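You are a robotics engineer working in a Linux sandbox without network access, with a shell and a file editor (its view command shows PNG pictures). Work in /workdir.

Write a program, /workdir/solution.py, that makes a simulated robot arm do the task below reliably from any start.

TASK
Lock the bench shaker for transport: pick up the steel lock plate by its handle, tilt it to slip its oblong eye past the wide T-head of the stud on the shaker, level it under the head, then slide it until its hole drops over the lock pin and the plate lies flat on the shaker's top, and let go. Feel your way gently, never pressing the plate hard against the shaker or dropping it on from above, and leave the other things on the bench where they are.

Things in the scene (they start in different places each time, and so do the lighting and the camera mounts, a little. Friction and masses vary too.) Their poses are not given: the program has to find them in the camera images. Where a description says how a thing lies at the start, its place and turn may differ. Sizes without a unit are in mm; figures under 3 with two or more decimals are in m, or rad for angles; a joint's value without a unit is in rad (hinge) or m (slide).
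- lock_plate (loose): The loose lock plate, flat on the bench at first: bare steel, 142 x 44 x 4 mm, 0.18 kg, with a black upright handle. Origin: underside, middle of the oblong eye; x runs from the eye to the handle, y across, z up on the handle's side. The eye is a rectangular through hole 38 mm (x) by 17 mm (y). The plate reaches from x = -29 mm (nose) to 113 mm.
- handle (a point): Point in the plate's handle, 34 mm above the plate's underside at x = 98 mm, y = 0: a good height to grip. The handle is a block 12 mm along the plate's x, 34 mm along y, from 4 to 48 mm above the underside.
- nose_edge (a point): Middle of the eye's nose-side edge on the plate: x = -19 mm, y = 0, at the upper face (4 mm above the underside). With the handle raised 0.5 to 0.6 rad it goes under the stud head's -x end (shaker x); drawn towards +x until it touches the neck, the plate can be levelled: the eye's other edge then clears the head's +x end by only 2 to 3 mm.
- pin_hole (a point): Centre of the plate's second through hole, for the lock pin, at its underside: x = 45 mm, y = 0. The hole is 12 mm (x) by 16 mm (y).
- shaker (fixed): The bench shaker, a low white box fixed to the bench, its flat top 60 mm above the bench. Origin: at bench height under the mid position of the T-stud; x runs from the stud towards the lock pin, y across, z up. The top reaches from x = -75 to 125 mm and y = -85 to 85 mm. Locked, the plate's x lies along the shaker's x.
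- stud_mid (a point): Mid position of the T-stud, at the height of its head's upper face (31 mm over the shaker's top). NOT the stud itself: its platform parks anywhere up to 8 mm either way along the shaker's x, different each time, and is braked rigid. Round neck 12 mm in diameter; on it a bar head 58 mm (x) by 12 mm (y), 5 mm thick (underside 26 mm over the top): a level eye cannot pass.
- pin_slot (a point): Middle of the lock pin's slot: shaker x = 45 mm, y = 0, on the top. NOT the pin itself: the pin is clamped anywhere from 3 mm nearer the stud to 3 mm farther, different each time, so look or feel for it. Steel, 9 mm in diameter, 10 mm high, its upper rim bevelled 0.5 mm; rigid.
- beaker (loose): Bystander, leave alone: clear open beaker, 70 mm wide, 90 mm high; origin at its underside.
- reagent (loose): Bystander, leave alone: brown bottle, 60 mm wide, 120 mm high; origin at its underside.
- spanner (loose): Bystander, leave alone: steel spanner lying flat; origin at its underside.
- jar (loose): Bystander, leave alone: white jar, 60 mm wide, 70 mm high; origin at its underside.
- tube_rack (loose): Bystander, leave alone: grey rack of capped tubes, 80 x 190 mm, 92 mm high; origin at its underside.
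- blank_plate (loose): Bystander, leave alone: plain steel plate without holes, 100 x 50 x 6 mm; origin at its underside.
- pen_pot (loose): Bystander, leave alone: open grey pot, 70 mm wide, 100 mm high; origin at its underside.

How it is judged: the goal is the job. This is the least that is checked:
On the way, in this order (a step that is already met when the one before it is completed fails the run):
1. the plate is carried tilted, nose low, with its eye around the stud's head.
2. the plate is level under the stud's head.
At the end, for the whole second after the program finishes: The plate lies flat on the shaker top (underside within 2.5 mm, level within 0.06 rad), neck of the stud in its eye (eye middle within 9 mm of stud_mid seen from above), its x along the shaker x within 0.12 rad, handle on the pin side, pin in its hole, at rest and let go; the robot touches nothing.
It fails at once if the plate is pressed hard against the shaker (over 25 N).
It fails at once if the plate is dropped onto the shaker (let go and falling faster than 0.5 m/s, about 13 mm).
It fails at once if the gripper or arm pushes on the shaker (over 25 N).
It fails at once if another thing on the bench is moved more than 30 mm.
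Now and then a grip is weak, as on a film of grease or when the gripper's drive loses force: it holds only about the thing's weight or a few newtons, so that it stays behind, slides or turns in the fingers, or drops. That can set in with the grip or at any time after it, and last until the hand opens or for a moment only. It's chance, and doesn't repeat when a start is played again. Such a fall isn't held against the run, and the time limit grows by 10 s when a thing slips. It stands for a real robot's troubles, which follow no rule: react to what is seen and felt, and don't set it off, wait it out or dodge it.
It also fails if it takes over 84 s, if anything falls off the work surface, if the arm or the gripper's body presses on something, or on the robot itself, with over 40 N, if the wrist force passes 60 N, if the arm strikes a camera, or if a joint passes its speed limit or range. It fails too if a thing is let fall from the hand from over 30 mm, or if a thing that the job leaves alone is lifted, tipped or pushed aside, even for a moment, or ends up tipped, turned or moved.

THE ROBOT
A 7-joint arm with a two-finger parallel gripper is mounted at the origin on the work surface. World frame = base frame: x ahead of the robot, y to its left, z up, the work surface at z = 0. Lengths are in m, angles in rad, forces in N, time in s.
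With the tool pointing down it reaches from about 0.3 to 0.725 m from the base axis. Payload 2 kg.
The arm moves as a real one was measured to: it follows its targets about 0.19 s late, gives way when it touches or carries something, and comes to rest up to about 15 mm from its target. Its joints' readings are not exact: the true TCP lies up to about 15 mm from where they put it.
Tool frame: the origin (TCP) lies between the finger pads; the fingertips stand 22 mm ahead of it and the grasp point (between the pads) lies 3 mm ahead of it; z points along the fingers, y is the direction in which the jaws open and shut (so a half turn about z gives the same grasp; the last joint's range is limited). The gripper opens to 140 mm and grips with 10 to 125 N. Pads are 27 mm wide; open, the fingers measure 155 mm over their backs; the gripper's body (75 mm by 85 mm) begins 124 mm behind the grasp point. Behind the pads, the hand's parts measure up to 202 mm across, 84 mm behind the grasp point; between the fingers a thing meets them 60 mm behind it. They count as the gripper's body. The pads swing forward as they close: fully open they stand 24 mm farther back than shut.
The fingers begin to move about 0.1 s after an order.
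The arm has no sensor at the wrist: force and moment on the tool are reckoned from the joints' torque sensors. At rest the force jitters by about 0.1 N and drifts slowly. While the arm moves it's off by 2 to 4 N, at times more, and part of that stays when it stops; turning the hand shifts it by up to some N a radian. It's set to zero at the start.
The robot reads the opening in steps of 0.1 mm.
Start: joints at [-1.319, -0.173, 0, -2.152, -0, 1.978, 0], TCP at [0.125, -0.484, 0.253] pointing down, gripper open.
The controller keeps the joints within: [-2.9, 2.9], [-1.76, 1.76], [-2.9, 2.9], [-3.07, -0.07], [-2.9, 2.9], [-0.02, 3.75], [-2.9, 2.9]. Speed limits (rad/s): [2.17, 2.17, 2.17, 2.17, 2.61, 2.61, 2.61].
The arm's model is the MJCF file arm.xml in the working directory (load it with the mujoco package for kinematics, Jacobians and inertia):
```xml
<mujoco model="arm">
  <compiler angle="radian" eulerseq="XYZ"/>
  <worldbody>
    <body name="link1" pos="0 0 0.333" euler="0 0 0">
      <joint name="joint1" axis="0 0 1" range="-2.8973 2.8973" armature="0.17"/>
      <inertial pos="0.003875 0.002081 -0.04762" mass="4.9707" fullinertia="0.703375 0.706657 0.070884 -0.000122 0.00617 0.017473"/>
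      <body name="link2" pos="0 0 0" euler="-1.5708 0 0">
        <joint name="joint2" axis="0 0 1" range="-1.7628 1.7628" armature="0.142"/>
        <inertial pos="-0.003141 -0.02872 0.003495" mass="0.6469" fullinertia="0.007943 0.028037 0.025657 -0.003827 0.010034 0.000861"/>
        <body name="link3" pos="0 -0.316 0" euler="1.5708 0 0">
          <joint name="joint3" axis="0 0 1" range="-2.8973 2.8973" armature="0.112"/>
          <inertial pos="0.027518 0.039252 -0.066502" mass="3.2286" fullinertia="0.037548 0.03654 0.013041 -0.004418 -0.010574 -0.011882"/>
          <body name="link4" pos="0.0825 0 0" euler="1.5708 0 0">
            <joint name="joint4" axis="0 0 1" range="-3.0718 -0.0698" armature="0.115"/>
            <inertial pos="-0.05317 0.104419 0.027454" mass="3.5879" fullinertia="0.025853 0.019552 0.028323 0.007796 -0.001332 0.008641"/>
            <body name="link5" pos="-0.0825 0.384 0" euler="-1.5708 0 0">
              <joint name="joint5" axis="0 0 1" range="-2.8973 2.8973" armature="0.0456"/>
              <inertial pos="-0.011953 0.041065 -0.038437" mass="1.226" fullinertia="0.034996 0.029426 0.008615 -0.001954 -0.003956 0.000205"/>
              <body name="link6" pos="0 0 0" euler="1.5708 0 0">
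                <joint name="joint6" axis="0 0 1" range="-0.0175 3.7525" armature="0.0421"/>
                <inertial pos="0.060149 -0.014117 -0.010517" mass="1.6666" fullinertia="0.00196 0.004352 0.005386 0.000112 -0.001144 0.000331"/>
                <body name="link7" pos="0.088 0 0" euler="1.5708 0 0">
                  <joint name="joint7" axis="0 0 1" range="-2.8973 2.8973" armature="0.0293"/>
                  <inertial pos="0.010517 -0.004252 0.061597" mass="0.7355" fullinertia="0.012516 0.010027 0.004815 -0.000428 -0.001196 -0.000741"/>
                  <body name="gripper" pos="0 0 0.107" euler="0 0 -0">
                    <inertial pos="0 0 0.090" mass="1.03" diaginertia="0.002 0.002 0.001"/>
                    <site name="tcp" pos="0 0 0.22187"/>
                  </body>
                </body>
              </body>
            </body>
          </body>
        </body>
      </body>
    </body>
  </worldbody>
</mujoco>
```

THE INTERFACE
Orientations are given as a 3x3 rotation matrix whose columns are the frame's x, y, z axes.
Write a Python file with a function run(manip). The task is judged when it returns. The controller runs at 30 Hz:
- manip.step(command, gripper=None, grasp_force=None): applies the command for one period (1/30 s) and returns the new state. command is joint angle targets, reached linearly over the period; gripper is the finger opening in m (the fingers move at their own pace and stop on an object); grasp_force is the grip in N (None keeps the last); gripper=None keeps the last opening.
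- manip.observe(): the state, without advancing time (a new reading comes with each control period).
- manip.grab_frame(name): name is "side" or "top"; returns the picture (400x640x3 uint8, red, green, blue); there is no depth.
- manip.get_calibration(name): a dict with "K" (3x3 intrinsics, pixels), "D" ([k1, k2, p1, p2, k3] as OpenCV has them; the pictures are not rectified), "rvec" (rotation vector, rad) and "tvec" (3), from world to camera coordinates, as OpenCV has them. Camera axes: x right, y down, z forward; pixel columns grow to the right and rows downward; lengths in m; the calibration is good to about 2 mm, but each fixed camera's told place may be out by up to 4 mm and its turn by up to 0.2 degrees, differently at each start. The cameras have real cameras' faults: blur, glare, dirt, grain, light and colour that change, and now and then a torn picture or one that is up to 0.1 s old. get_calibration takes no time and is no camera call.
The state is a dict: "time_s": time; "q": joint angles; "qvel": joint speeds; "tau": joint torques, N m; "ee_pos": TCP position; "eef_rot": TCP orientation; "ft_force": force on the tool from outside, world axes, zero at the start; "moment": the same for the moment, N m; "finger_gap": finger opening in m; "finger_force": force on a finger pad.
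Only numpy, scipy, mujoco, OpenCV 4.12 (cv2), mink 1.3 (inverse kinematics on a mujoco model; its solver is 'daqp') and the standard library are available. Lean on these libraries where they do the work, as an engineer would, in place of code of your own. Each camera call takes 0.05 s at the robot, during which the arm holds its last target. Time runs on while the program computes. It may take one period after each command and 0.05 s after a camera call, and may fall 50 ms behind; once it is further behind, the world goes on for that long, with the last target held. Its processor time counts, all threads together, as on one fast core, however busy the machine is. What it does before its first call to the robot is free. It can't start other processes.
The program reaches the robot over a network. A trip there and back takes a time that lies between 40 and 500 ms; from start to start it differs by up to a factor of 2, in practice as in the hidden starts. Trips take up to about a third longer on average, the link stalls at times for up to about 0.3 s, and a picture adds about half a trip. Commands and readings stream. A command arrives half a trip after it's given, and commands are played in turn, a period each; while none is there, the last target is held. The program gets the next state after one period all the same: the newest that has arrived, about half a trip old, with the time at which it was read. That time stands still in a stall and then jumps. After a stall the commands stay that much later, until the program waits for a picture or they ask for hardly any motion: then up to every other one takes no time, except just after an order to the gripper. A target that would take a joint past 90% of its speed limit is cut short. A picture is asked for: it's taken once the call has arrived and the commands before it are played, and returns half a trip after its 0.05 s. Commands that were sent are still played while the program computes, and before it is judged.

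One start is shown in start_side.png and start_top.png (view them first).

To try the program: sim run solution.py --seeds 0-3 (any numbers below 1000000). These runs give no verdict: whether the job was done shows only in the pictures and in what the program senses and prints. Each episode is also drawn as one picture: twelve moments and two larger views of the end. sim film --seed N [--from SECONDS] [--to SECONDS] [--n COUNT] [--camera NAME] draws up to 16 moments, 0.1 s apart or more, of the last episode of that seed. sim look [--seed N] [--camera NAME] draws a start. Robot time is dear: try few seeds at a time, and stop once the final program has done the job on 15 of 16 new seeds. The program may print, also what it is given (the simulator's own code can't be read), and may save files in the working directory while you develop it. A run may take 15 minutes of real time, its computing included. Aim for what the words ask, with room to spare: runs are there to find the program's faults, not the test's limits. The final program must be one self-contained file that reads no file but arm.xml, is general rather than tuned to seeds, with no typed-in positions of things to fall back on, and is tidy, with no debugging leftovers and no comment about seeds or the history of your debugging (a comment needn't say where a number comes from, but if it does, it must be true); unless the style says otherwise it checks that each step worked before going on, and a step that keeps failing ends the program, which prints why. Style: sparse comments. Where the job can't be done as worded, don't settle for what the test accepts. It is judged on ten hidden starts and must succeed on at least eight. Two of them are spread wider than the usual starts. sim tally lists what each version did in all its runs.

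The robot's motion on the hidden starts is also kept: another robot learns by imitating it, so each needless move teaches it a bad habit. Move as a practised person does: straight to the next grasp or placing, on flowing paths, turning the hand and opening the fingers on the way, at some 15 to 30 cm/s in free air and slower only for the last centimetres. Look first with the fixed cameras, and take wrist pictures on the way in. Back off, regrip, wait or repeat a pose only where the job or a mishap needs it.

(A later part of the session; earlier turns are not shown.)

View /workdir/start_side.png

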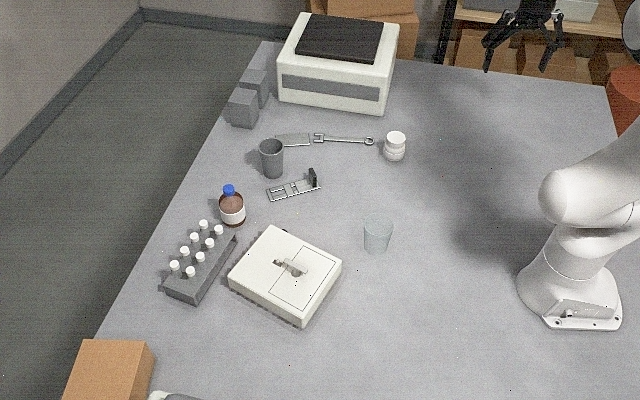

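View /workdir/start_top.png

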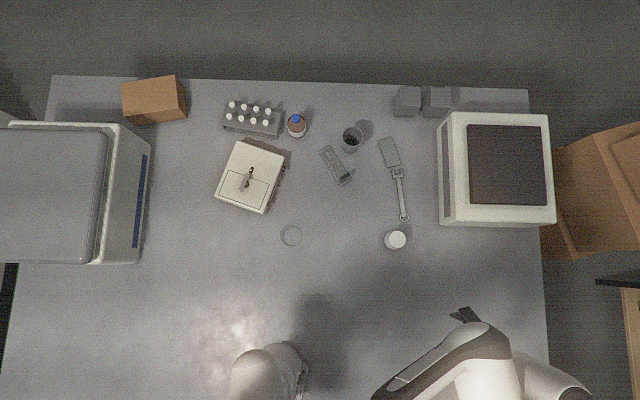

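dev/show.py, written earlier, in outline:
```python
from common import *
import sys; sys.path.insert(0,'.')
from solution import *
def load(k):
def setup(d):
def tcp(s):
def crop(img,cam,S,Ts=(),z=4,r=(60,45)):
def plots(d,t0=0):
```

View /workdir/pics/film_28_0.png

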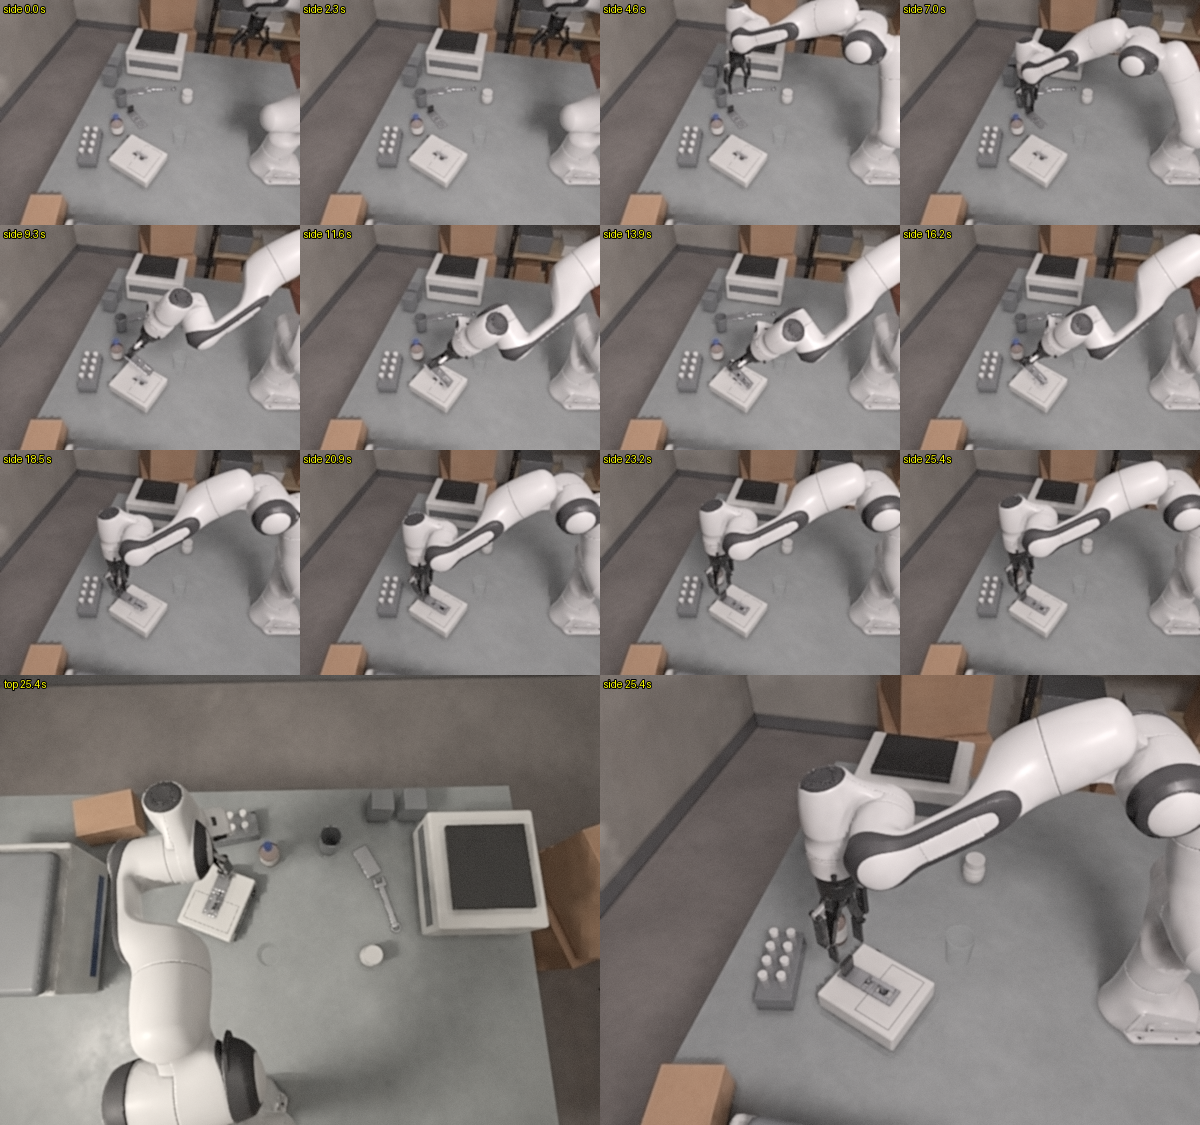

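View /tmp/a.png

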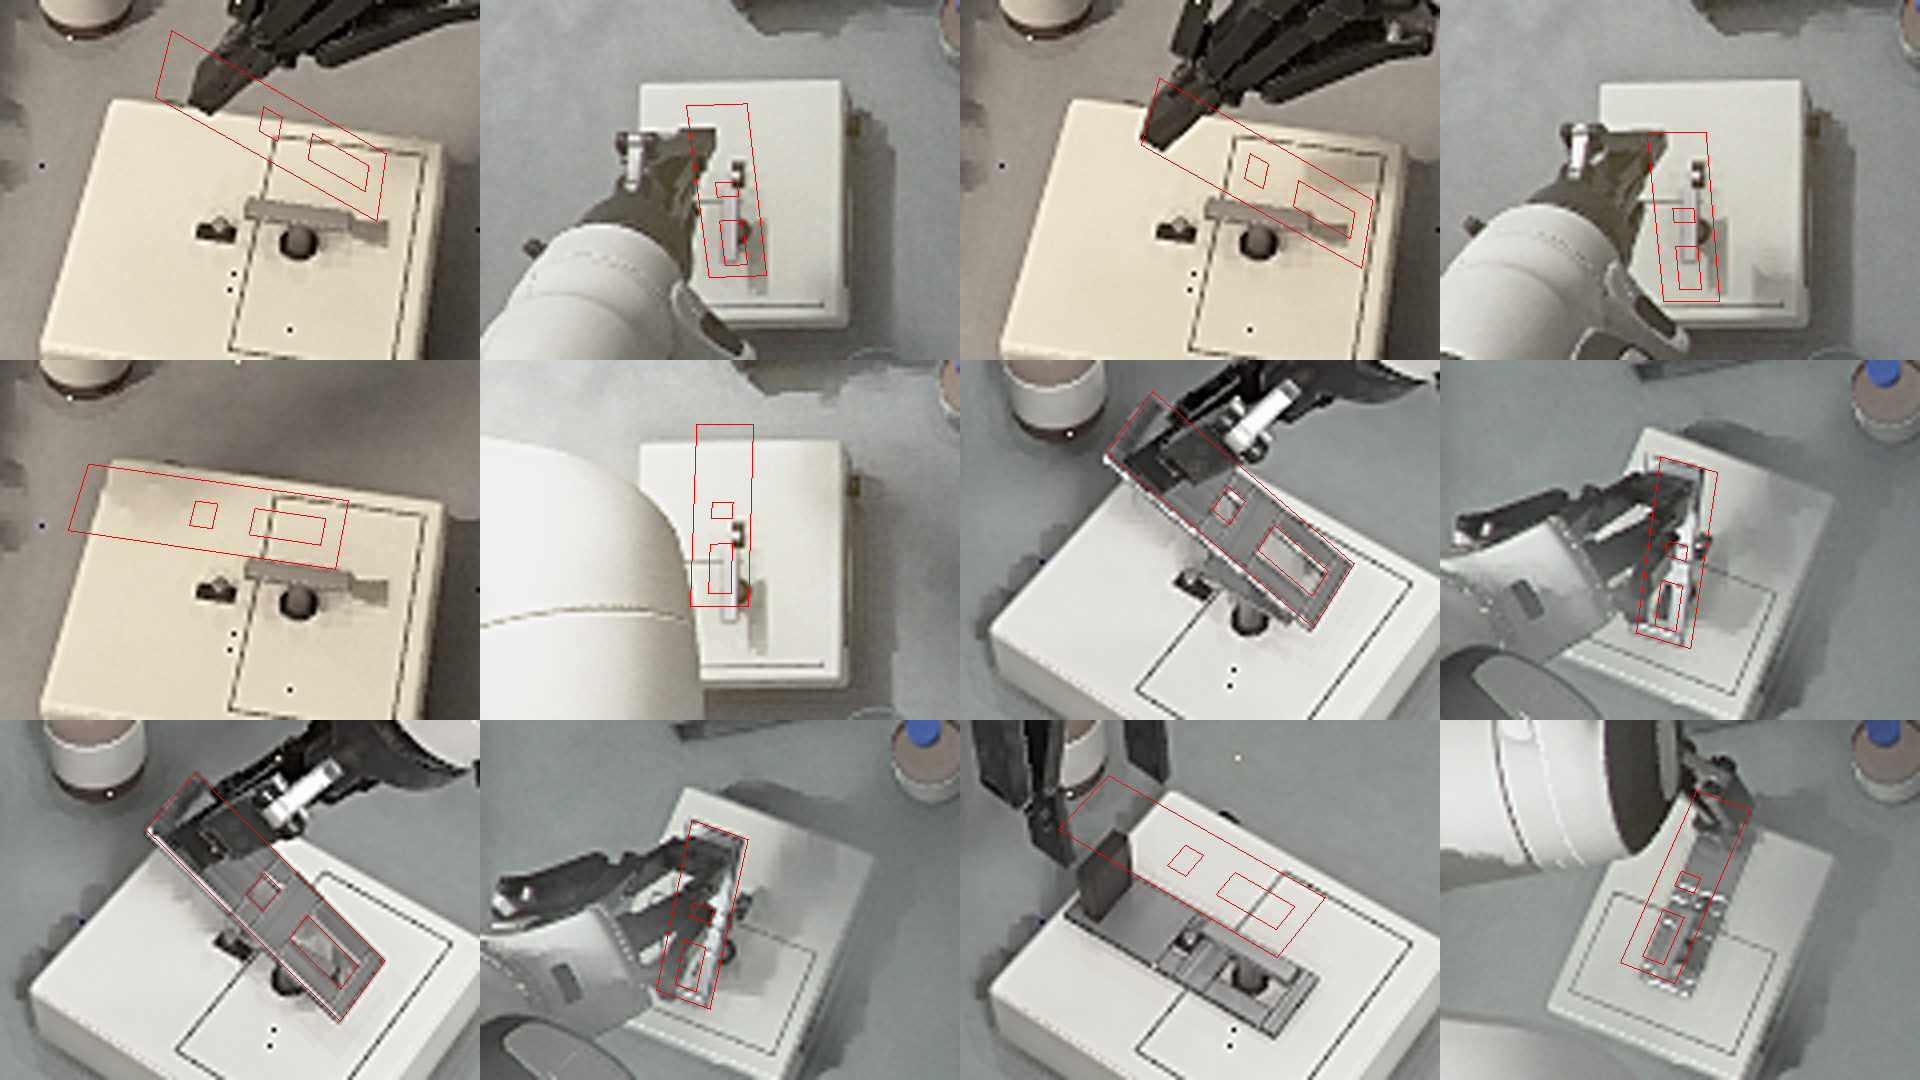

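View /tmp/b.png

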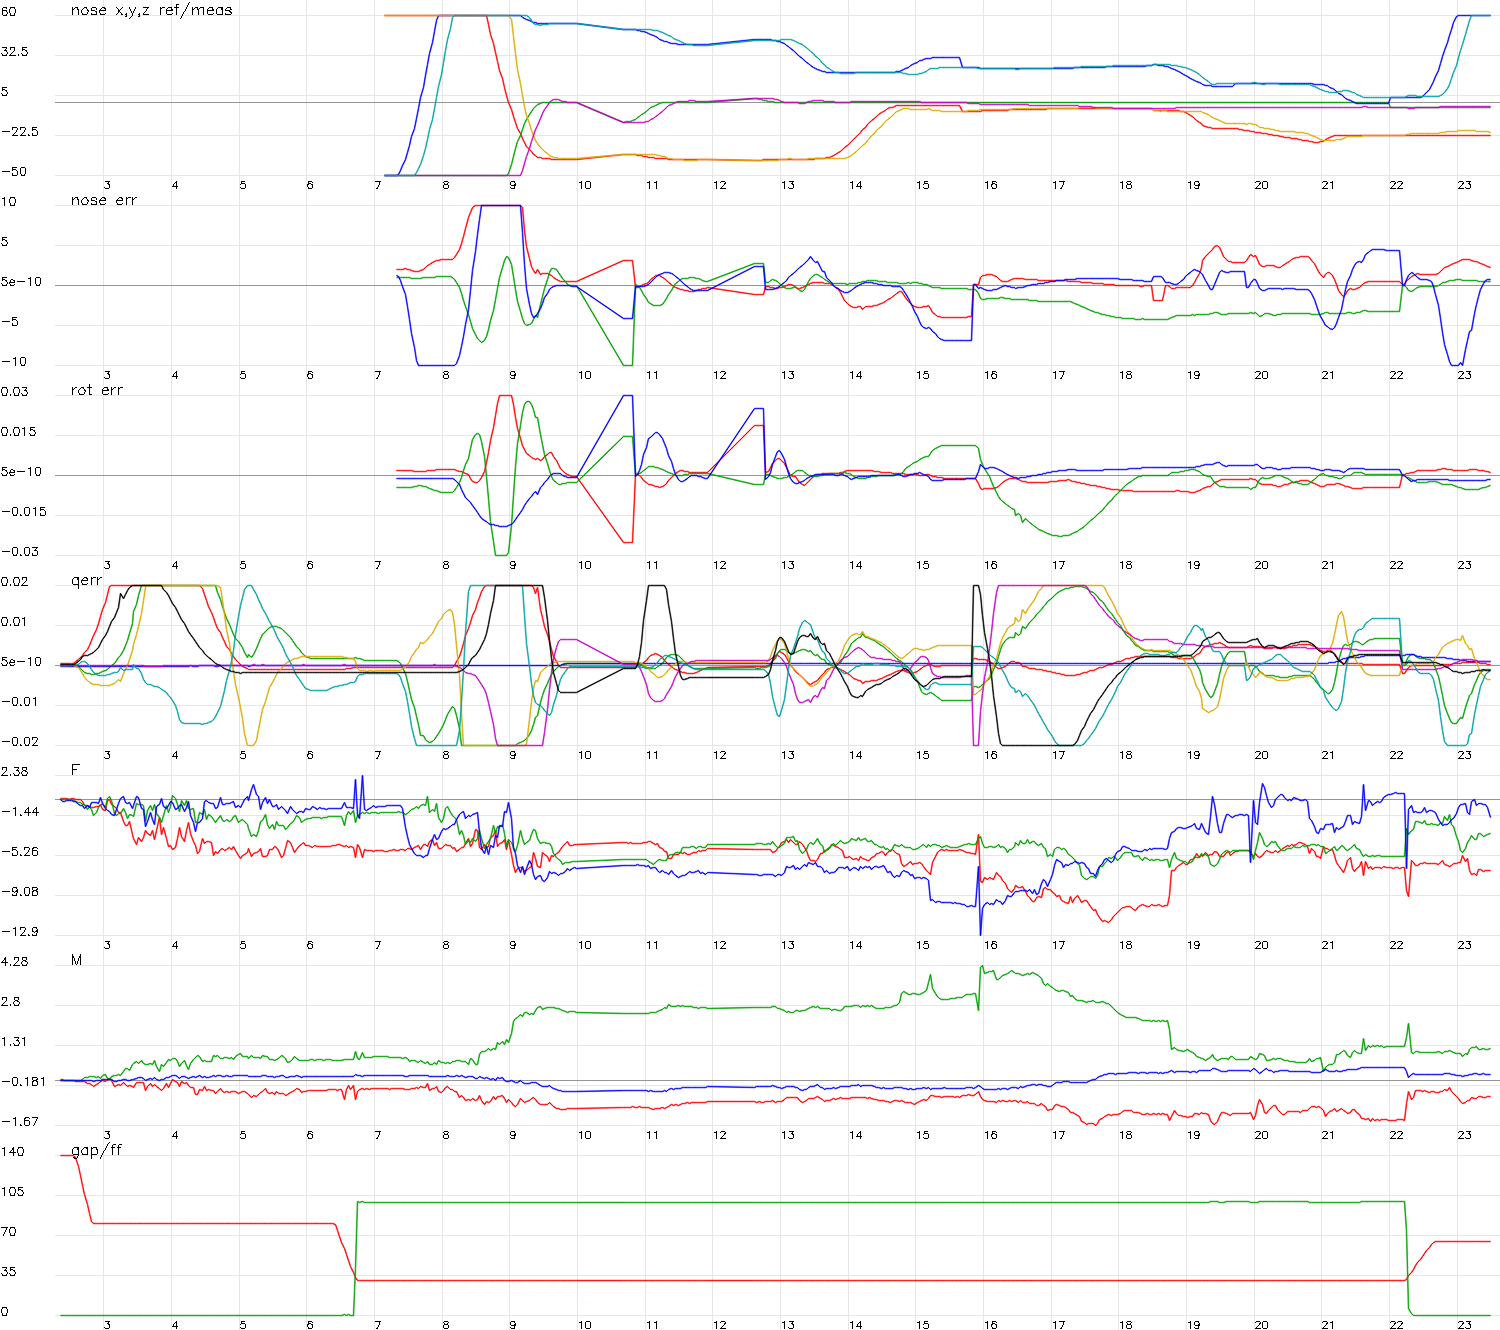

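```bash
cd /workdir; python dev/show.py 3; python - <<'E'
import sys; sys.path.insert(0,'dev')
from show import *
d=load(3)
for l in d['L']:
    if 5.3<l['time_s']<7.4: print('%.2f g %.4f gap %.4f f %.1f z %.3f'%(l['time_s'],l['g'],l['finger_gap'],l['finger_force'],l['ee_pos'][2]),l['ft_force'])
E
```

View /workdir/pics/film_27_3.png

```text
5.31 g 0.0309 gap 0.0536 f 0.0 z 0.044 [-2.37   1.029 -0.773]
5.34 g 0.0271 gap 0.0497 f 0.0 z 0.044 [-2.42   1.01  -0.796]
5.38 g 0.0232 gap 0.0458 f 0.0 z 0.044 [-2.363  0.924 -0.853]
5.41 g 0.0193 gap 0.0419 f 0.0 z 0.044 [-2.32   0.935 -0.804]
5.44 g 0.0155 gap 0.0381 f 0.0 z 0.044 [-2.307  0.945 -0.723]
5.47 g 0.0116 gap 0.0342 f 0.0 z 0.044 [-2.344  0.913 -0.806]
5.51 g 0.0077 gap 0.0303 f 0.0 z 0.044 [-2.304  0.895 -0.732]
5.54 g 0.0039 gap 0.0265 f 1.4 z 0.044 [-3.172 -0.541  0.377]
5.58 g 0.0000 gap 0.0226 f 0.0 z 0.044 [-1.907  0.488 -0.492]
5.61 g 0.0000 gap 0.0188 f 0.2 z 0.044 [-2.043  1.164 -0.869]
5.64 g 0.0000 gap 0.0149 f 0.0 z 0.044 [-1.371 -0.149 -0.507]
5.67 g 0.0000 gap 0.0113 f 17.4 z 0.044 [-4.357  1.735 12.655]
5.71 g 0.0000 gap 0.0091 f 69.6 z 0.044 [-1.556  1.068  0.406]
5.74 g 0.0000 gap 0.0081 f 97.9 z 0.044 [-1.424  1.285  0.441]
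5.78 g 0.0000 gap 0.0081 f 97.9 z 0.044 [-1.342  1.135 -0.483]
5.81 g 0.0000 gap 0.0081 f 97.9 z 0.044 [-1.282  1.077  0.007]
5.84 g 0.0000 gap 0.0081 f 97.9 z 0.044 [-1.395  0.98  -0.3  ]
5.88 g 0.0000 gap 0.0081 f 97.7 z 0.044 [-1.505  1.308  0.268]
5.91 g 0.0000 gap 0.0081 f 97.7 z 0.044 [-1.355  1.375  0.094]
5.94 g 0.0000 gap 0.0104 f 42.1 z 0.044 [-1.486  0.889 -0.003]
5.97 g 0.0000 gap 0.0114 f 14.2 z 0.044 [-1.663  0.444  0.412]
6.01 g 0.0000 gap 0.0117 f 10.6 z 0.044 [-1.418  0.931 -0.381]
6.04 g 0.0000 gap 0.0117 f 9.5 z 0.044 [-1.628  0.781 -0.329]
6.08 g 0.0000 gap 0.0117 f 9.2 z 0.044 [-1.438  0.863 -0.303]
6.11 g 0.0000 gap 0.0117 f 9.2 z 0.044 [-1.516  0.912 -0.347]
6.14 g 0.0000 gap 0.0117 f 9.1 z 0.044 [-1.464  0.887 -0.451]
6.17 g 0.0000 gap 0.0117 f 9.1 z 0.044 [-1.424  0.925 -0.363]
6.21 g 0.0000 gap 0.0117 f 9.1 z 0.044 [-1.352  0.796 -0.522]
6.24 g 0.0000 gap 0.0117 f 8.7 z 0.044 [-1.682  0.803 -0.947]
6.28 g 0.0000 gap 0.0117 f 7.6 z 0.045 [-1.538  0.807 -1.884]
6.31 g 0.0000 gap 0.0117 f 7.5 z 0.046 [-1.059  1.243 -2.399]
6.34 g 0.0000 gap 0.0117 f 7.2 z 0.048 [-1.296  0.967 -3.025]
6.38 g 0.0000 gap 0.0117 f 6.8 z 0.050 [-1.414  1.177 -3.312]
6.41 g 0.0000 gap 0.0117 f 6.3 z 0.053 [-1.352  1.045 -2.863]
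6.44 g 0.0000 gap 0.0117 f 6.1 z 0.057 [-1.526  0.822 -2.512]
6.47 g 0.0000 gap 0.0116 f 8.1 z 0.061 [-1.338  0.516 -2.523]
6.51 g 0.0000 gap 0.0113 f 8.8 z 0.066 [-1.303  0.539 -2.246]
6.54 g 0.0000 gap 0.0111 f 8.7 z 0.072 [-1.416  0.661 -2.015]
6.58 g 0.0000 gap 0.0020 f 0.0 z 0.078 [-1.176  1.073 -1.382]
6.61 g 0.0000 gap 0.0002 f 0.0 z 0.085 [-0.525  1.404 -1.013]
6.64 g 0.0000 gap 0.0000 f 0.0 z 0.092 [-0.917  1.327 -1.126]
6.67 g 0.0000 gap 0.0000 f 0.0 z 0.100 [-1.094  0.636 -0.564]
6.71 g 0.0000 gap 0.0000 f 0.0 z 0.108 [-1.094  0.663 -1.071]
6.74 g 0.0000 gap 0.0000 f 0.0 z 0.116 [-1.514  0.227 -1.038]
6.78 g 0.0000 gap 0.0000 f 0.0 z 0.124 [-1.062 -0.213 -0.886]
6.81 g 0.0000 gap 0.0000 f 0.0 z 0.132 [-1.976 -0.016 -1.836]
6.84 g 0.0000 gap 0.0000 f 0.0 z 0.140 [-2.593  0.094 -2.158]
6.88 g 0.0000 gap 0.0000 f 0.0 z 0.148 [-1.849 -0.301 -1.888]
6.91 g 0.0000 gap 0.0000 f 0.0 z 0.156 [-1.734  0.281 -1.753]
6.94 g 0.0000 gap 0.0000 f 0.0 z 0.163 [-2.172 -0.318 -1.605]
6.97 g 0.0000 gap 0.0000 f 0.0 z 0.170 [-2.039 -0.514 -1.23 ]
7.01 g 0.0000 gap 0.0000 f 0.0 z 0.177 [-1.808 -0.828 -1.014]
7.04 g 0.0000 gap 0.0000 f 0.0 z 0.183 [-1.605 -1.934 -0.91 ]
7.08 g 0.0000 gap 0.0000 f 0.0 z 0.189 [-1.638 -2.286 -0.303]
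7.11 g 0.0000 gap 0.0000 f 0.0 z 0.194 [-1.527 -3.014 -0.866]
7.14 g 0.0000 gap 0.0000 f 0.0 z 0.199 [-1.096 -2.754 -1.408]
7.17 g 0.0000 gap 0.0000 f 0.0 z 0.203 [-1.008 -2.668 -1.33 ]
7.21 g 0.0000 gap 0.0000 f 0.0 z 0.206 [ 0.26  -1.938 -0.65 ]
7.24 g 0.0000 gap 0.0000 f 0.0 z 0.209 [ 0.856 -2.78  -1.113]
7.28 g 0.0000 gap 0.0000 f 0.0 z 0.212 [-0.628 -2.687 -0.841]
7.31 g 0.0000 gap 0.0000 f 0.0 z 0.213 [-1.338 -2.418 -1.91 ]
7.32 g 0.0000 gap 0.0000 f 0.0 z 0.214 [-1.315 -2.32  -1.39 ]
7.32 g 0.0000 gap 0.0000 f 0.0 z 0.214 [-1.315 -2.32  -1.39 ]
7.32 g 0.0000 gap 0.0000 f 0.0 z 0.214 [-1.315 -2.32  -1.39 ]
```

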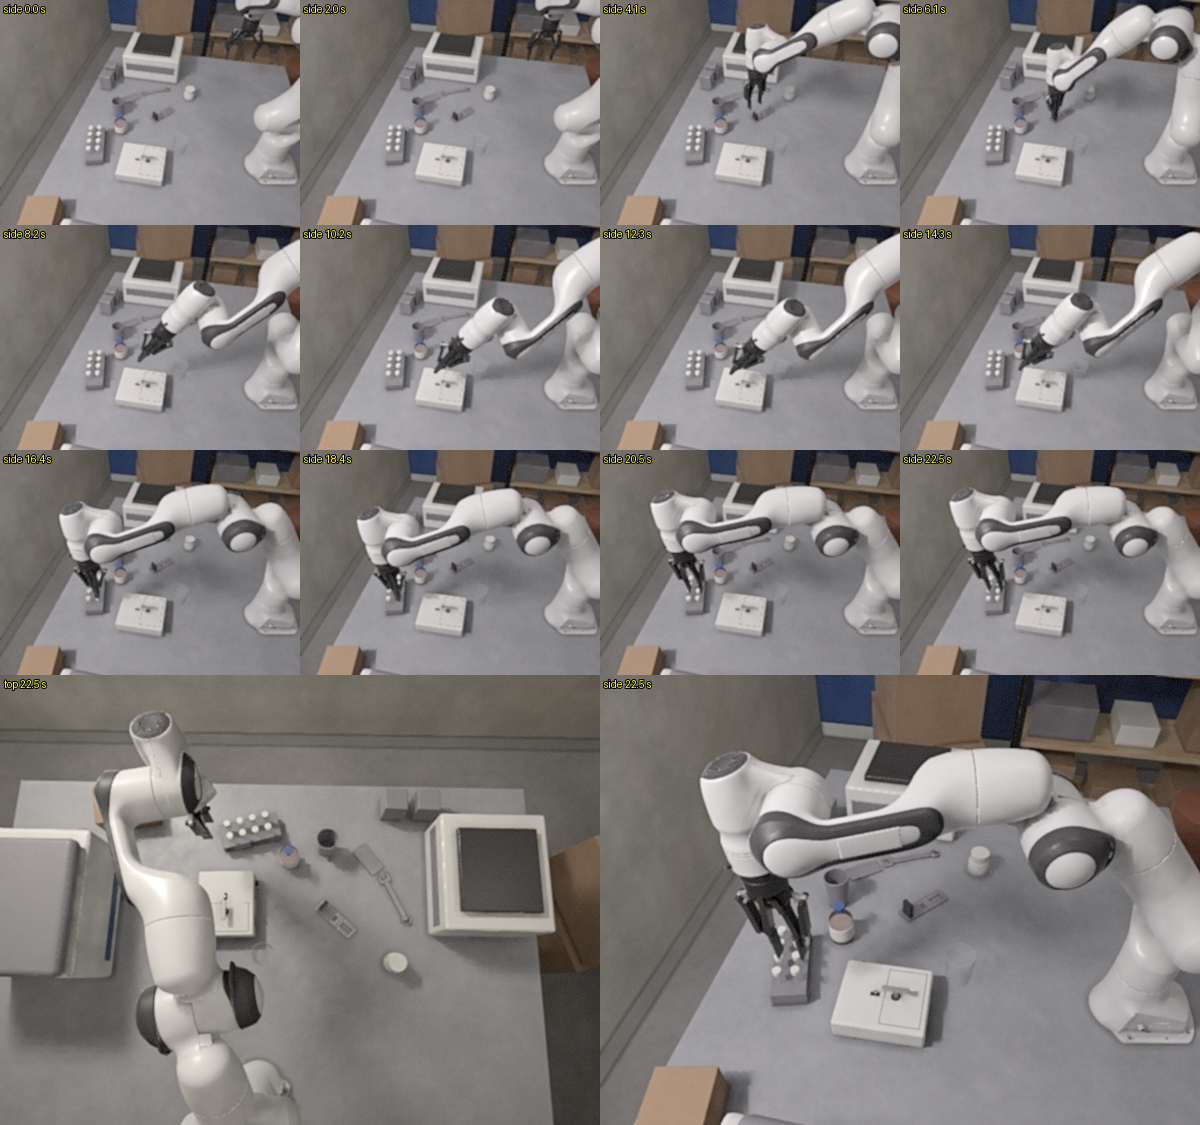

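```bash
cd /workdir; cat > dev/exp1.py <<'E'

def _exp(self):
    plate=self.survey(); self.pick(plate)
    self.travel(self.hand_for(NOSE, HOVER, 0.25), CARRY_HEIGHT + self.held[2, 3]); self.settle()
    if self.arm.state['finger_force']<50: print('SLIP'); return
    self.sight()
    off=HOVER-self.aimed(NOSE); self.shift(NOSE,[(off,0,1.)],TILT,1.); self.settle(); self.sight()
    off=HOVER-self.aimed(NOSE)-[0,0,.012]; self.shift(NOSE,[(off,0,.8)],TILT,.8); self.settle(); self.sight()
    def to(p,T=.7,tilt=TILT):
        if self.arm.state['finger_force']<50: raise Setback('SLIP')
        self.shift(NOSE,[(np.array(p)*MM-self.aimed(NOSE),0,T)],tilt,T); self.settle(); self.report(str(p),NOSE)
    to((-39,0,20)); self.pictures(1)
    to((-36,7,20)); to((-36,-7,20)); to((-30,0,20),.4); to((0,0,20),1.2); to((0,0,32))
    f=self.felt(NOSE)
    if not(f[0]<-.003 and f[2]<.030): print('NOHOOK'); return
    self.level()
    x,_,z=self.felt(NOSE)*1e3
    to((x-5,0,z-6),.6,0); to((x-5,8,z-6),.7,0); to((x-5,-8,z-6),.7,0); to((x-5,0,z-6),.4,0); self.pictures(1)
    to((x+3,0,z+3),.6,0)
    self.seat(); self.release()
Job.run=_exp
E
cat solution.py dev/exp1.py dev/wrap.py > dev/logged.py; sim run dev/logged.py --seeds 3-8 | grep -v -e drawn -e printed | sed 's/np.float64//g' | cut -c1-150
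```

```text
seed 3: ran (34.12 s, 0.93 s of it while the program computed)
  peaks (forces smoothed over 0.04 s; joint_speed as a share of its limit): {'wrist_N': 7.06, 'joint_speed': 0.63}
    stud [0.50462889 0.11213088 0.06      ] 0.03413444116031682 -0.0012179216704198282 plate 0.7465622432586568 [ 0.46185873 -0.26468526  0.        ] 
    grip 5.9417 0.012 0.008085 97.9105672382866
    sight 9.575 [(0.54), (0.31)] [ 4.2 -3.  -9.1] [-0.007  0.014 -0.006]
    sight 11.3333 [(0.92), (0.96)] [-13.2   1.7   7. ] [ 0.005 -0.007  0.005]
    sight 12.8833 [(0.82), (0.92)] [ 2.2 -0.5 -1.3] [0.001 0.001 0.007]
    (-39, 0, 20) 14.0 aim [-39.   0.  20.] felt [-39.2  -0.1  19.2] [-0.001 -0.579  0.001] F [ 0.  -0.2 -3. ]
    (-36, 7, 20) 15.3 aim [-36.   7.  20.] felt [-36.7   2.2  19.8] [-0.009 -0.576  0.004] F [-1.  -2.3 -3.2]
    (-36, -7, 20) 16.4 aim [-36.  -7.  20.] felt [-35.9  -3.2  20.4] [ 0.005 -0.582 -0.   ] F [ 0.1  0.  -2.7]
    (-30, 0, 20) 17.1 aim [-30.   0.  20.] felt [-29.3  -0.3  20.5] [-0.002 -0.579  0.001] F [-1.5 -1.6 -2.8]
    (0, 0, 20) 18.6 aim [-0.  0. 20.] felt [-5.5 -0.3 16.5] [-0.001 -0.572  0.   ] F [-2.3 -1.5 -1.5]
    (0, 0, 32) 19.6 aim [-0.  0. 32.] felt [-7.  -0.9 26.6] [-0.005 -0.563  0.   ] F [-0.4 -1.6 -6.4]
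    level 22.3 aim [-4.4  0.  27.2] felt [-4.4 -4.2 27.3] [-0.007 -0.     0.004] F [-3.2 -2.5 -4.4]
    ((-9.396637346890387), 0, (21.348953032235695)) 23.2 aim [-9.4  0.  21.3] felt [-8.  -4.1 20.4] [-0.006 -0.002  0.003] F [ 1.6 -1.8 -2.4]
    ((-9.396637346890387), 8, (21.348953032235695)) 24.2 aim [-9.4  8.  21.3] felt [-8.4 -2.9 20.6] [-0.006 -0.001  0.006] F [ 1.8 -5.5 -3. ]
    ((-9.396637346890387), -8, (21.348953032235695)) 25.2 aim [-9.4 -8.  21.3] felt [-8.2 -8.4 20.7] [-0.002 -0.001 -0.001] F [ 0.7  0.6 -2.9]
    ((-9.396637346890387), 0, (21.348953032235695)) 25.9 aim [-9.4  0.  21.3] felt [-9.1 -3.8 21. ] [-0.002 -0.001 -0.   ] F [ 0.5 -2.3 -3.4]
    ((-1.3966373468903868), 0, (30.348953032235695)) 27.2 aim [-1.4  0.  30.3] felt [-4.7 -3.7 27.1] [-0.003  0.008 -0.001] F [-1.  -3.7 -4.5]
    on pin 28.4 aim [53.2  0.   7. ] felt [55.9 -3.9  9.9] [-0.002 -0.005 -0.001] F [ 0.3 -4.1 -1.4]
    dropped 29.9 aim [41.   0.   9.4] felt [42.9 -3.7  6.6] [-0.002  0.001  0.002] F [ 1.1 -2.4 -2.1]
    down 30.9 aim [43.9  0.  -5. ] felt [44.3 -3.3  0.5] [-0.002 -0.001  0.002] F [-0.7 -4.   1.3]
    key 507298
seed 4: ran (34.68 s, 1.03 s of it while the program computed)
  peaks (forces smoothed over 0.04 s; joint_speed as a share of its limit): {'wrist_N': 6.0, 'joint_speed': 0.46}
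    stud [0.55759941 0.14225614 0.06      ] -0.33796169165806256 -0.0020611922515131834 plate 0.8314590846520349 [ 0.69291812 -0.10099642  0.        ]
    grip 6.4833 0.012 0.008085 98.05350918526528
    sight 10.275 [(0.55), (0.26)] [-10.9  15.    3.7] [ 0.016  0.015 -0.02 ]
    sight 12.05 [(0.87), (0.69)] [ 1.3 -3.5  3.3] [-0.009 -0.038  0.021]
    sight 13.625 [(0.87), (0.65)] [ 0.9 -0.3 -4.2] [ 0.001  0.003 -0.002]
    (-39, 0, 20) 14.7 aim [-39.   0.  20.] felt [-39.2   1.9  18.9] [ 0.005 -0.579 -0.004] F [5.4 7.1 0.3]
    (-36, 7, 20) 16.1 aim [-36.   7.  20.] felt [-36.1   5.2  19.2] [-0.002 -0.578 -0.004] F [5.3 5.2 0.8]
    (-36, -7, 20) 17.1 aim [-36.  -7.  20.] felt [-35.9  -0.5  20.5] [ 0.015 -0.582 -0.004] F [5.5 8.  0.2]
    (-30, 0, 20) 17.8 aim [-30.  -0.  20.] felt [-29.3   2.   20.2] [ 0.005 -0.58  -0.005] F [5.8 7.2 0.1]
    (0, 0, 20) 19.3 aim [ 0.  0. 20.] felt [-6.7  2.6 17.1] [ 0.004 -0.571 -0.004] F [2.1 5.8 0.5]
    (0, 0, 32) 20.3 aim [ 0.  0. 32.] felt [-6.7  0.3 27.1] [ 0.002 -0.568 -0.006] F [ 1.5  6.4 -1. ]
    level 23.1 aim [-3.6  0.  31.2] felt [-3.4 -1.3 31.5] [ 0.    -0.001  0.001] F [ 3.6  6.  -3.5]
    ((-8.385277238889573), 0, (25.487777597880232)) 24.0 aim [-8.4  0.  25.5] felt [-6.4 -0.1 23.4] [ 0.001 -0.003  0.   ] F [ 7.2  5.1 -2.1]
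    ((-8.385277238889573), 8, (25.487777597880232)) 25.0 aim [-8.4  8.  25.5] felt [-8.   0.8 25. ] [-0.002  0.004  0.003] F [ 7.7  2.4 -2.5]
    ((-8.385277238889573), -8, (25.487777597880232)) 26.0 aim [-8.4 -8.  25.5] felt [-6.2 -5.7 23.9] [ 0.003 -0.006 -0.001] F [ 7.4  7.7 -2.2]
    ((-8.385277238889573), 0, (25.487777597880232)) 26.7 aim [-8.4  0.  25.5] felt [-7.8 -0.1 25.4] [ 0.001 -0.003 -0.001] F [ 6.8  5.7 -2.7]
    ((-0.38527723888957377), 0, (34.48777759788023)) 27.9 aim [-0.4 -0.  34.5] felt [-3.6 -0.6 31.4] [-0.003  0.006  0.   ] F [ 5.3  5.9 -3.5]
    on pin 29.1 aim [54.1 -0.   7. ] felt [57.6 -0.  11.1] [ 0.004 -0.007 -0.001] F [7.2 4.4 1.2]
    dropped 30.5 aim [42.9 -0.   9.9] felt [45.6 -0.   6.8] [ 0.    -0.001 -0.001] F [ 7.4  5.6 -3.4]
    down 31.5 aim [46.6 -0.  -5. ] felt [47.9  0.2  2.9] [ 0.002 -0.004 -0.   ] F [4.7 4.9 1.3]
    key 507633
seed 5: ran (35.43 s, 0.93 s of it while the program computed)
  peaks (forces smoothed over 0.04 s; joint_speed as a share of its limit): {'wrist_N': 8.75, 'joint_speed': 0.79}
    stud [0.54991727 0.17111798 0.06      ] -0.18889127487947213 -0.002471617804530899 plate 0.7586228853428054 [ 0.50770506 -0.28684379  0.        ] 
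    grip 6.0583 0.012 0.008085 97.83999552601017
    sight 10.1 [(0.84), (0.53)] [-6.8  4.9 -7.9] [ 0.013 -0.016  0.004]
    sight 11.9417 [(0.87), (0.33)] [-2.1 -4.1  0.8] [-0.011  0.026 -0.011]
    sight 13.5833 [(0.89), (0.67)] [-0.3  1.5  0.8] [ 0.025 -0.002  0.002]
    (-39, 0, 20) 14.7 aim [-39.   0.  20.] felt [-39.   -0.3  18.7] [-0.001 -0.579  0.001] F [-1.7 -0.5 -3.6]
    (-36, 7, 20) 16.1 aim [-36.   7.  20.] felt [-36.9   0.   18.6] [-0.013 -0.576 -0.001] F [-2.4 -1.8 -3.2]
    (-36, -7, 20) 17.2 aim [-36.  -7.  20.] felt [-36.   -5.8  19.5] [ 0.003 -0.58   0.001] F [-2.6  0.6 -2.1]
    (-30, 0, 20) 17.9 aim [-30.   0.  20.] felt [-29.9  -0.7  19.7] [-0.003 -0.579 -0.002] F [-2.4 -0.3 -3.3]
    (0, 0, 20) 19.4 aim [-0.  0. 20.] felt [-4.6 -1.1 17.2] [-0.003 -0.573  0.002] F [-4.2 -0.6 -1.8]
    (0, 0, 32) 20.5 aim [-0.  0. 32.] felt [-6.8 -2.  20.9] [-0.005 -0.562 -0.001] F [-1.   0.1 -8.4]
    level 23.2 aim [-5.9  0.  22.3] felt [-6.2 -5.3 22.6] [-0.008  0.001  0.004] F [-1.4 -1.1 -3.4]
    ((-11.167030466800584), 0, (16.606810347702865)) 24.2 aim [-11.2   0.   16.6] felt [-10.1  -5.1  14.8] [-0.007  0.001  0.004] F [ 2.7 -2.9 -2.2]
    ((-11.167030466800584), 8, (16.606810347702865)) 25.2 aim [-11.2   8.   16.6] felt [-11.5  -4.2  16.1] [-0.009  0.007  0.006] F [ 3.5 -6.3 -2.6]
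    ((-11.167030466800584), -8, (16.606810347702865)) 26.2 aim [-11.2  -8.   16.6] felt [-10.2  -8.5  15.2] [-0.002 -0.001 -0.001] F [ 2.6 -0.8 -2.5]
    ((-11.167030466800584), 0, (16.606810347702865)) 27.0 aim [-11.2   0.   16.6] felt [-12.4  -5.   16.7] [-0.005  0.005 -0.   ] F [ 2.5 -2.2 -2.2]
    ((-3.1670304668005844), 0, (25.606810347702865)) 28.3 aim [-3.2  0.  25.6] felt [-6.5 -5.3 22.4] [-0.007  0.009  0.004] F [ 0.6 -1.9 -3.5]
    on pin 29.5 aim [54.5  0.   7. ] felt [56.5 -4.7 10.4] [-0.002 -0.001  0.004] F [ 2.7 -2.5  0.2]
    dropped 31.2 aim [41.1  0.   9.7] felt [42.8 -4.8  6.5] [-0.004  0.004  0.003] F [ 2.7 -1.6 -1.4]
    down 32.2 aim [43.8  0.  -5. ] felt [42.6 -4.5  2. ] [-0.004  0.004  0.003] F [ 0.4 -4.   4. ]
    key 522197
seed 6: ran (37.03 s, 0.97 s of it while the program computed)
  peaks (forces smoothed over 0.04 s; joint_speed as a share of its limit): {'wrist_N': 7.8, 'joint_speed': 0.82}
    stud [0.53659465 0.12536461 0.06      ] -0.11919973907189049 0.0010442685219671283 plate 0.8504363092363683 [ 0.45284683 -0.35722349  0.        ] 
    grip 6.4 0.012 0.008085 97.85017683607293
    sight 10.5667 [(0.64), (0.62)] [-6.4 10.4 -5. ] [ 0.004 -0.015  0.013]
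    sight 12.65 [(0.33), (0.63)] [ 0.9 -1.5 -8. ] [-0.007 -0.013 -0.033]
    sight 14.5083 [(0.49), (0.94)] [-1.4  1.4  9.2] [0.017 0.004 0.001]
    (-39, 0, 20) 15.7 aim [-39.   0.  20.] felt [-38.9  -0.   19.2] [-0.    -0.58   0.001] F [ 2.5 -1.1  1.5]
    (-36, 7, 20) 17.3 aim [-36.   7.  20.] felt [-36.    2.7  20.4] [-0.009 -0.578  0.003] F [ 2.3 -2.6  0.5]
    (-36, -7, 20) 18.4 aim [-36.  -7.  20.] felt [-35.5  -2.7  20.9] [ 0.007 -0.583 -0.001] F [1.7 0.3 0.4]
    (-30, 0, 20) 19.2 aim [-30.  -0.  20.] felt [-29.1  -0.4  21.1] [-0.002 -0.581  0.001] F [ 1.5 -0.7  0.4]
    (0, 0, 20) 20.7 aim [ 0. -0. 20.] felt [-4.9  0.2 17.8] [-0.    -0.574  0.002] F [-1.8 -0.3  2. ]
    (0, 0, 32) 21.8 aim [ 0. -0. 32.] felt [-7.1 -2.  23.5] [-0.006 -0.563  0.001] F [ 2.2 -0.6 -4.7]
    level 24.6 aim [-5.4  0.  24.4] felt [-5.5 -4.8 24.5] [-0.007  0.     0.004] F [-2.5 -3.5 -3.9]
    ((-10.530037265559326), 0, (18.546784546117657)) 25.6 aim [-10.5   0.   18.5] felt [-9.2 -2.7 18. ] [-0.003 -0.001  0.001] F [ 1.5 -2.2 -0.2]
    ((-10.530037265559326), 8, (18.546784546117657)) 26.7 aim [-10.5   8.   18.5] felt [-9.8 -1.6 18.6] [-0.004  0.002  0.004] F [ 2.1 -5.9 -0.9]
    ((-10.530037265559326), -8, (18.546784546117657)) 27.7 aim [-10.5  -8.   18.5] felt [-9.2 -8.1 18.2] [-0.002 -0.002 -0.001] F [ 1.2 -0.5 -0.3]
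    ((-10.530037265559326), 0, (18.546784546117657)) 28.5 aim [-10.5   0.   18.5] felt [-10.6  -2.6  19.1] [-0.002 -0.    -0.001] F [ 1.6 -1.9 -1.2]
    ((-2.5300372655593257), 0, (27.546784546117657)) 30.1 aim [-2.5  0.  27.5] felt [-5.9 -2.9 24.5] [-0.005  0.008  0.001] F [-0.1 -1.6 -2.6]
    on pin 31.3 aim [51.  0.  7.] felt [54.4 -2.5 11.8] [-0.    -0.007  0.001] F [ 1.1 -1.8  2.3]
    dropped 32.4 aim [42.2 -0.  10.5] felt [44.5 -2.7  6.8] [-0.003  0.002  0.001] F [-0.6 -1.8 -0.1]
    down 33.5 aim [45.5 -0.  -5. ] felt [45.4 -2.5  4.7] [-0.002 -0.001  0.   ] F [-2.  -2.3  5.2]
    key 507647
seed 7: ran (34.83 s, 1.02 s of it while the program computed)
  peaks (forces smoothed over 0.04 s; joint_speed as a share of its limit): {'wrist_N': 7.39, 'joint_speed': 0.8}
    stud [0.54627157 0.17898488 0.06      ] -0.2295815654586834 0.005839938229407779 plate 0.7686861906121316 [ 0.59610161 -0.13469475  0.        ] 0.
    grip 6.7417 0.012 0.008085 97.68109922738859
    sight 10.0833 [(0.48), (0.43)] [-11.5  -0.3   5.7] [ 0.016  0.031 -0.006]
    sight 12.1667 [(0.92), (0.89)] [ 3.7 -2.4 -1.6] [-0.008 -0.008 -0.001]
    sight 13.75 [(0.84), (0.77)] [0.  0.  1.4] [ 0.004  0.001 -0.002]
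    (-39, 0, 20) 14.8 aim [-39.  -0.  20.] felt [-39.   -1.8  23.6] [-0.002 -0.576  0.024] F [-0.5 -2.2 -0.5]
    (-36, 7, 20) 16.2 aim [-36.   7.  20.] felt [-36.    3.6  21.7] [-0.006 -0.571  0.01 ] F [-1.  -2.5 -0.5]
    (-36, -7, 20) 17.2 aim [-36.  -7.  20.] felt [-36.3  -2.3  21.5] [ 0.008 -0.579  0.018] F [-0.5 -0.1 -1.3]
    (-30, 0, 20) 17.9 aim [-30.   0.  20.] felt [-29.2  -0.6  21.2] [-0.001 -0.577 -0.   ] F [-1.  -1.6 -1.3]
    (0, 0, 20) 19.4 aim [-0. -0. 20.] felt [-6.5  0.3 17.3] [-0.001 -0.571  0.001] F [-3.8 -2.5 -1.1]
    (0, 0, 32) 20.4 aim [-0. -0. 32.] felt [-6.6 -0.8 27.7] [-0.003 -0.568 -0.002] F [-3.2 -1.4 -2.6]
    level 23.2 aim [-3.5 -0.  30.9] felt [-3.3 -3.3 31.1] [-0.004 -0.     0.002] F [-2.5 -1.5 -3.2]
    ((-8.251910151051057), 0, (25.096576287933434)) 24.1 aim [-8.3 -0.  25.1] felt [-7.5 -0.8 24.1] [-0.001  0.    -0.001] F [ 1.7 -1.5 -2.6]
    ((-8.251910151051057), 8, (25.096576287933434)) 25.1 aim [-8.3  8.  25.1] felt [-9.1  0.2 25.4] [-0.005  0.007  0.002] F [ 2.  -4.7 -2. ]
    ((-8.251910151051057), -8, (25.096576287933434)) 26.1 aim [-8.3 -8.  25.1] felt [-7.  -6.5 24.3] [ 0.001 -0.003 -0.001] F [ 0.7 -0.4 -2.1]
    ((-8.251910151051057), 0, (25.096576287933434)) 26.8 aim [-8.3 -0.  25.1] felt [-9.1 -0.9 25.8] [-0.001  0.001 -0.001] F [ 1.8 -2.1 -2.4]
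    ((-0.2519101510510575), 0, (34.09657628793343)) 28.1 aim [-0.3 -0.  34.1] felt [-3.5 -1.3 31. ] [-0.004  0.007 -0.001] F [ 0.3 -2.3 -3.3]
    on pin 29.3 aim [46.2 -0.   7. ] felt [47.4 -0.8  9.4] [ 0.001 -0.002 -0.001] F [ 2.  -1.7 -1.3]
    dropped 30.6 aim [35.5 -0.   8.9] felt [37.3 -0.9  6.4] [-0.     0.002 -0.001] F [ 0.1 -1.2 -1.5]
    down 31.6 aim [38.3 -0.  -5. ] felt [38.7 -0.7 -0.5] [ 0.    -0.    -0.001] F [-0.5 -1.9  1.7]
    key 516297
seed 8: ran (34.59 s, 0.95 s of it while the program computed)
  peaks (forces smoothed over 0.04 s; joint_speed as a share of its limit): {'wrist_N': 6.47, 'joint_speed': 0.38}
    stud [0.51757244 0.18426665 0.06      ] 0.1921501491076214 -0.0024883164642194337 plate 0.8656897041793872 [ 0.48362046 -0.3070857   0.        ] 0
    grip 6.1417 0.012 0.008085 97.77640606637988
    sight 10.2917 [(0.53), (0.17)] [ -7.9 -12.4 -19.2] [-0.044 -0.007  0.009]
    sight 12.0833 [(0.82), (0.6)] [-7.7  7.6 19.1] [ 0.025  0.015 -0.012]
    sight 13.6667 [(0.64), (0.69)] [ 0.9 -2.1 -0.6] [-0.007 -0.01   0.009]
    (-39, 0, 20) 14.8 aim [-39.  -0.  20.] felt [-38.8  -0.3  19.5] [-0.001 -0.58   0.001] F [ 1.4  1.1 -5.4]
    (-36, 7, 20) 16.2 aim [-36.   7.  20.] felt [-36.7   2.   20.2] [-0.008 -0.576  0.004] F [ 0.9 -0.5 -5.5]
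    (-36, -7, 20) 17.2 aim [-36.  -7.  20.] felt [-35.6  -3.6  20.3] [ 0.005 -0.582 -0.002] F [ 0.6  3.  -5.7]
    (-30, 0, 20) 17.9 aim [-30.  -0.  20.] felt [-29.3  -0.4  20.9] [-0.002 -0.58   0.001] F [-0.6  1.4 -5.8]
    (0, 0, 20) 19.4 aim [-0. -0. 20.] felt [-6.5 -1.7 17.5] [-0.005 -0.567 -0.001] F [-3.2  1.7 -5.1]
    (0, 0, 32) 20.4 aim [-0. -0. 32.] felt [-8.  -1.1 25.7] [-0.004 -0.561  0.001] F [ -2.    1.8 -10.6]
    level 23.1 aim [-6. -0. 28.] felt [-6.1 -4.4 28.4] [-0.007 -0.001  0.004] F [-4.2 -0.4 -2.7]
    ((-11.059853565437482), 0, (22.36709972006096)) 24.0 aim [-11.1   0.   22.4] felt [-9.5 -4.3 21.4] [-0.006 -0.002  0.003] F [-0.7 -0.3 -1. ]
    ((-11.059853565437482), 8, (22.36709972006096)) 25.0 aim [-11.1   8.   22.4] felt [-10.   -3.1  21.7] [-0.006 -0.002  0.005] F [ 0.  -4.1 -1.4]
    ((-11.059853565437482), -8, (22.36709972006096)) 26.0 aim [-11.1  -8.   22.4] felt [-10.1  -8.8  22. ] [-0.002 -0.001 -0.001] F [-0.8  1.2 -1.4]
    ((-11.059853565437482), 0, (22.36709972006096)) 26.7 aim [-11.1   0.   22.4] felt [-10.6  -4.1  22.1] [-0.003 -0.001 -0.001] F [ 0.2 -1.  -1.9]
    ((-3.059853565437482), 0, (31.36709972006096)) 28.1 aim [-3.1  0.  31.4] felt [-6.4 -3.8 28.3] [-0.003  0.008 -0.   ] F [-1.  -1.8 -3. ]
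    on pin 29.2 aim [54.5  0.   7. ] felt [56.9 -4.2 10.5] [-0.002 -0.006 -0.002] F [ 0.2 -0.9  0.1]
    dropped 30.4 aim [45.4 -0.   9.8] felt [48.1 -4.1  6.9] [-0.003 -0.     0.   ] F [ 0.4 -1.5 -0.8]
    down 31.4 aim [49.1  0.  -5. ] felt [50.3 -3.8  1.8] [-0.003 -0.003  0.   ] F [-0.8 -2.2  2.2]
    key 527427
6 run
```

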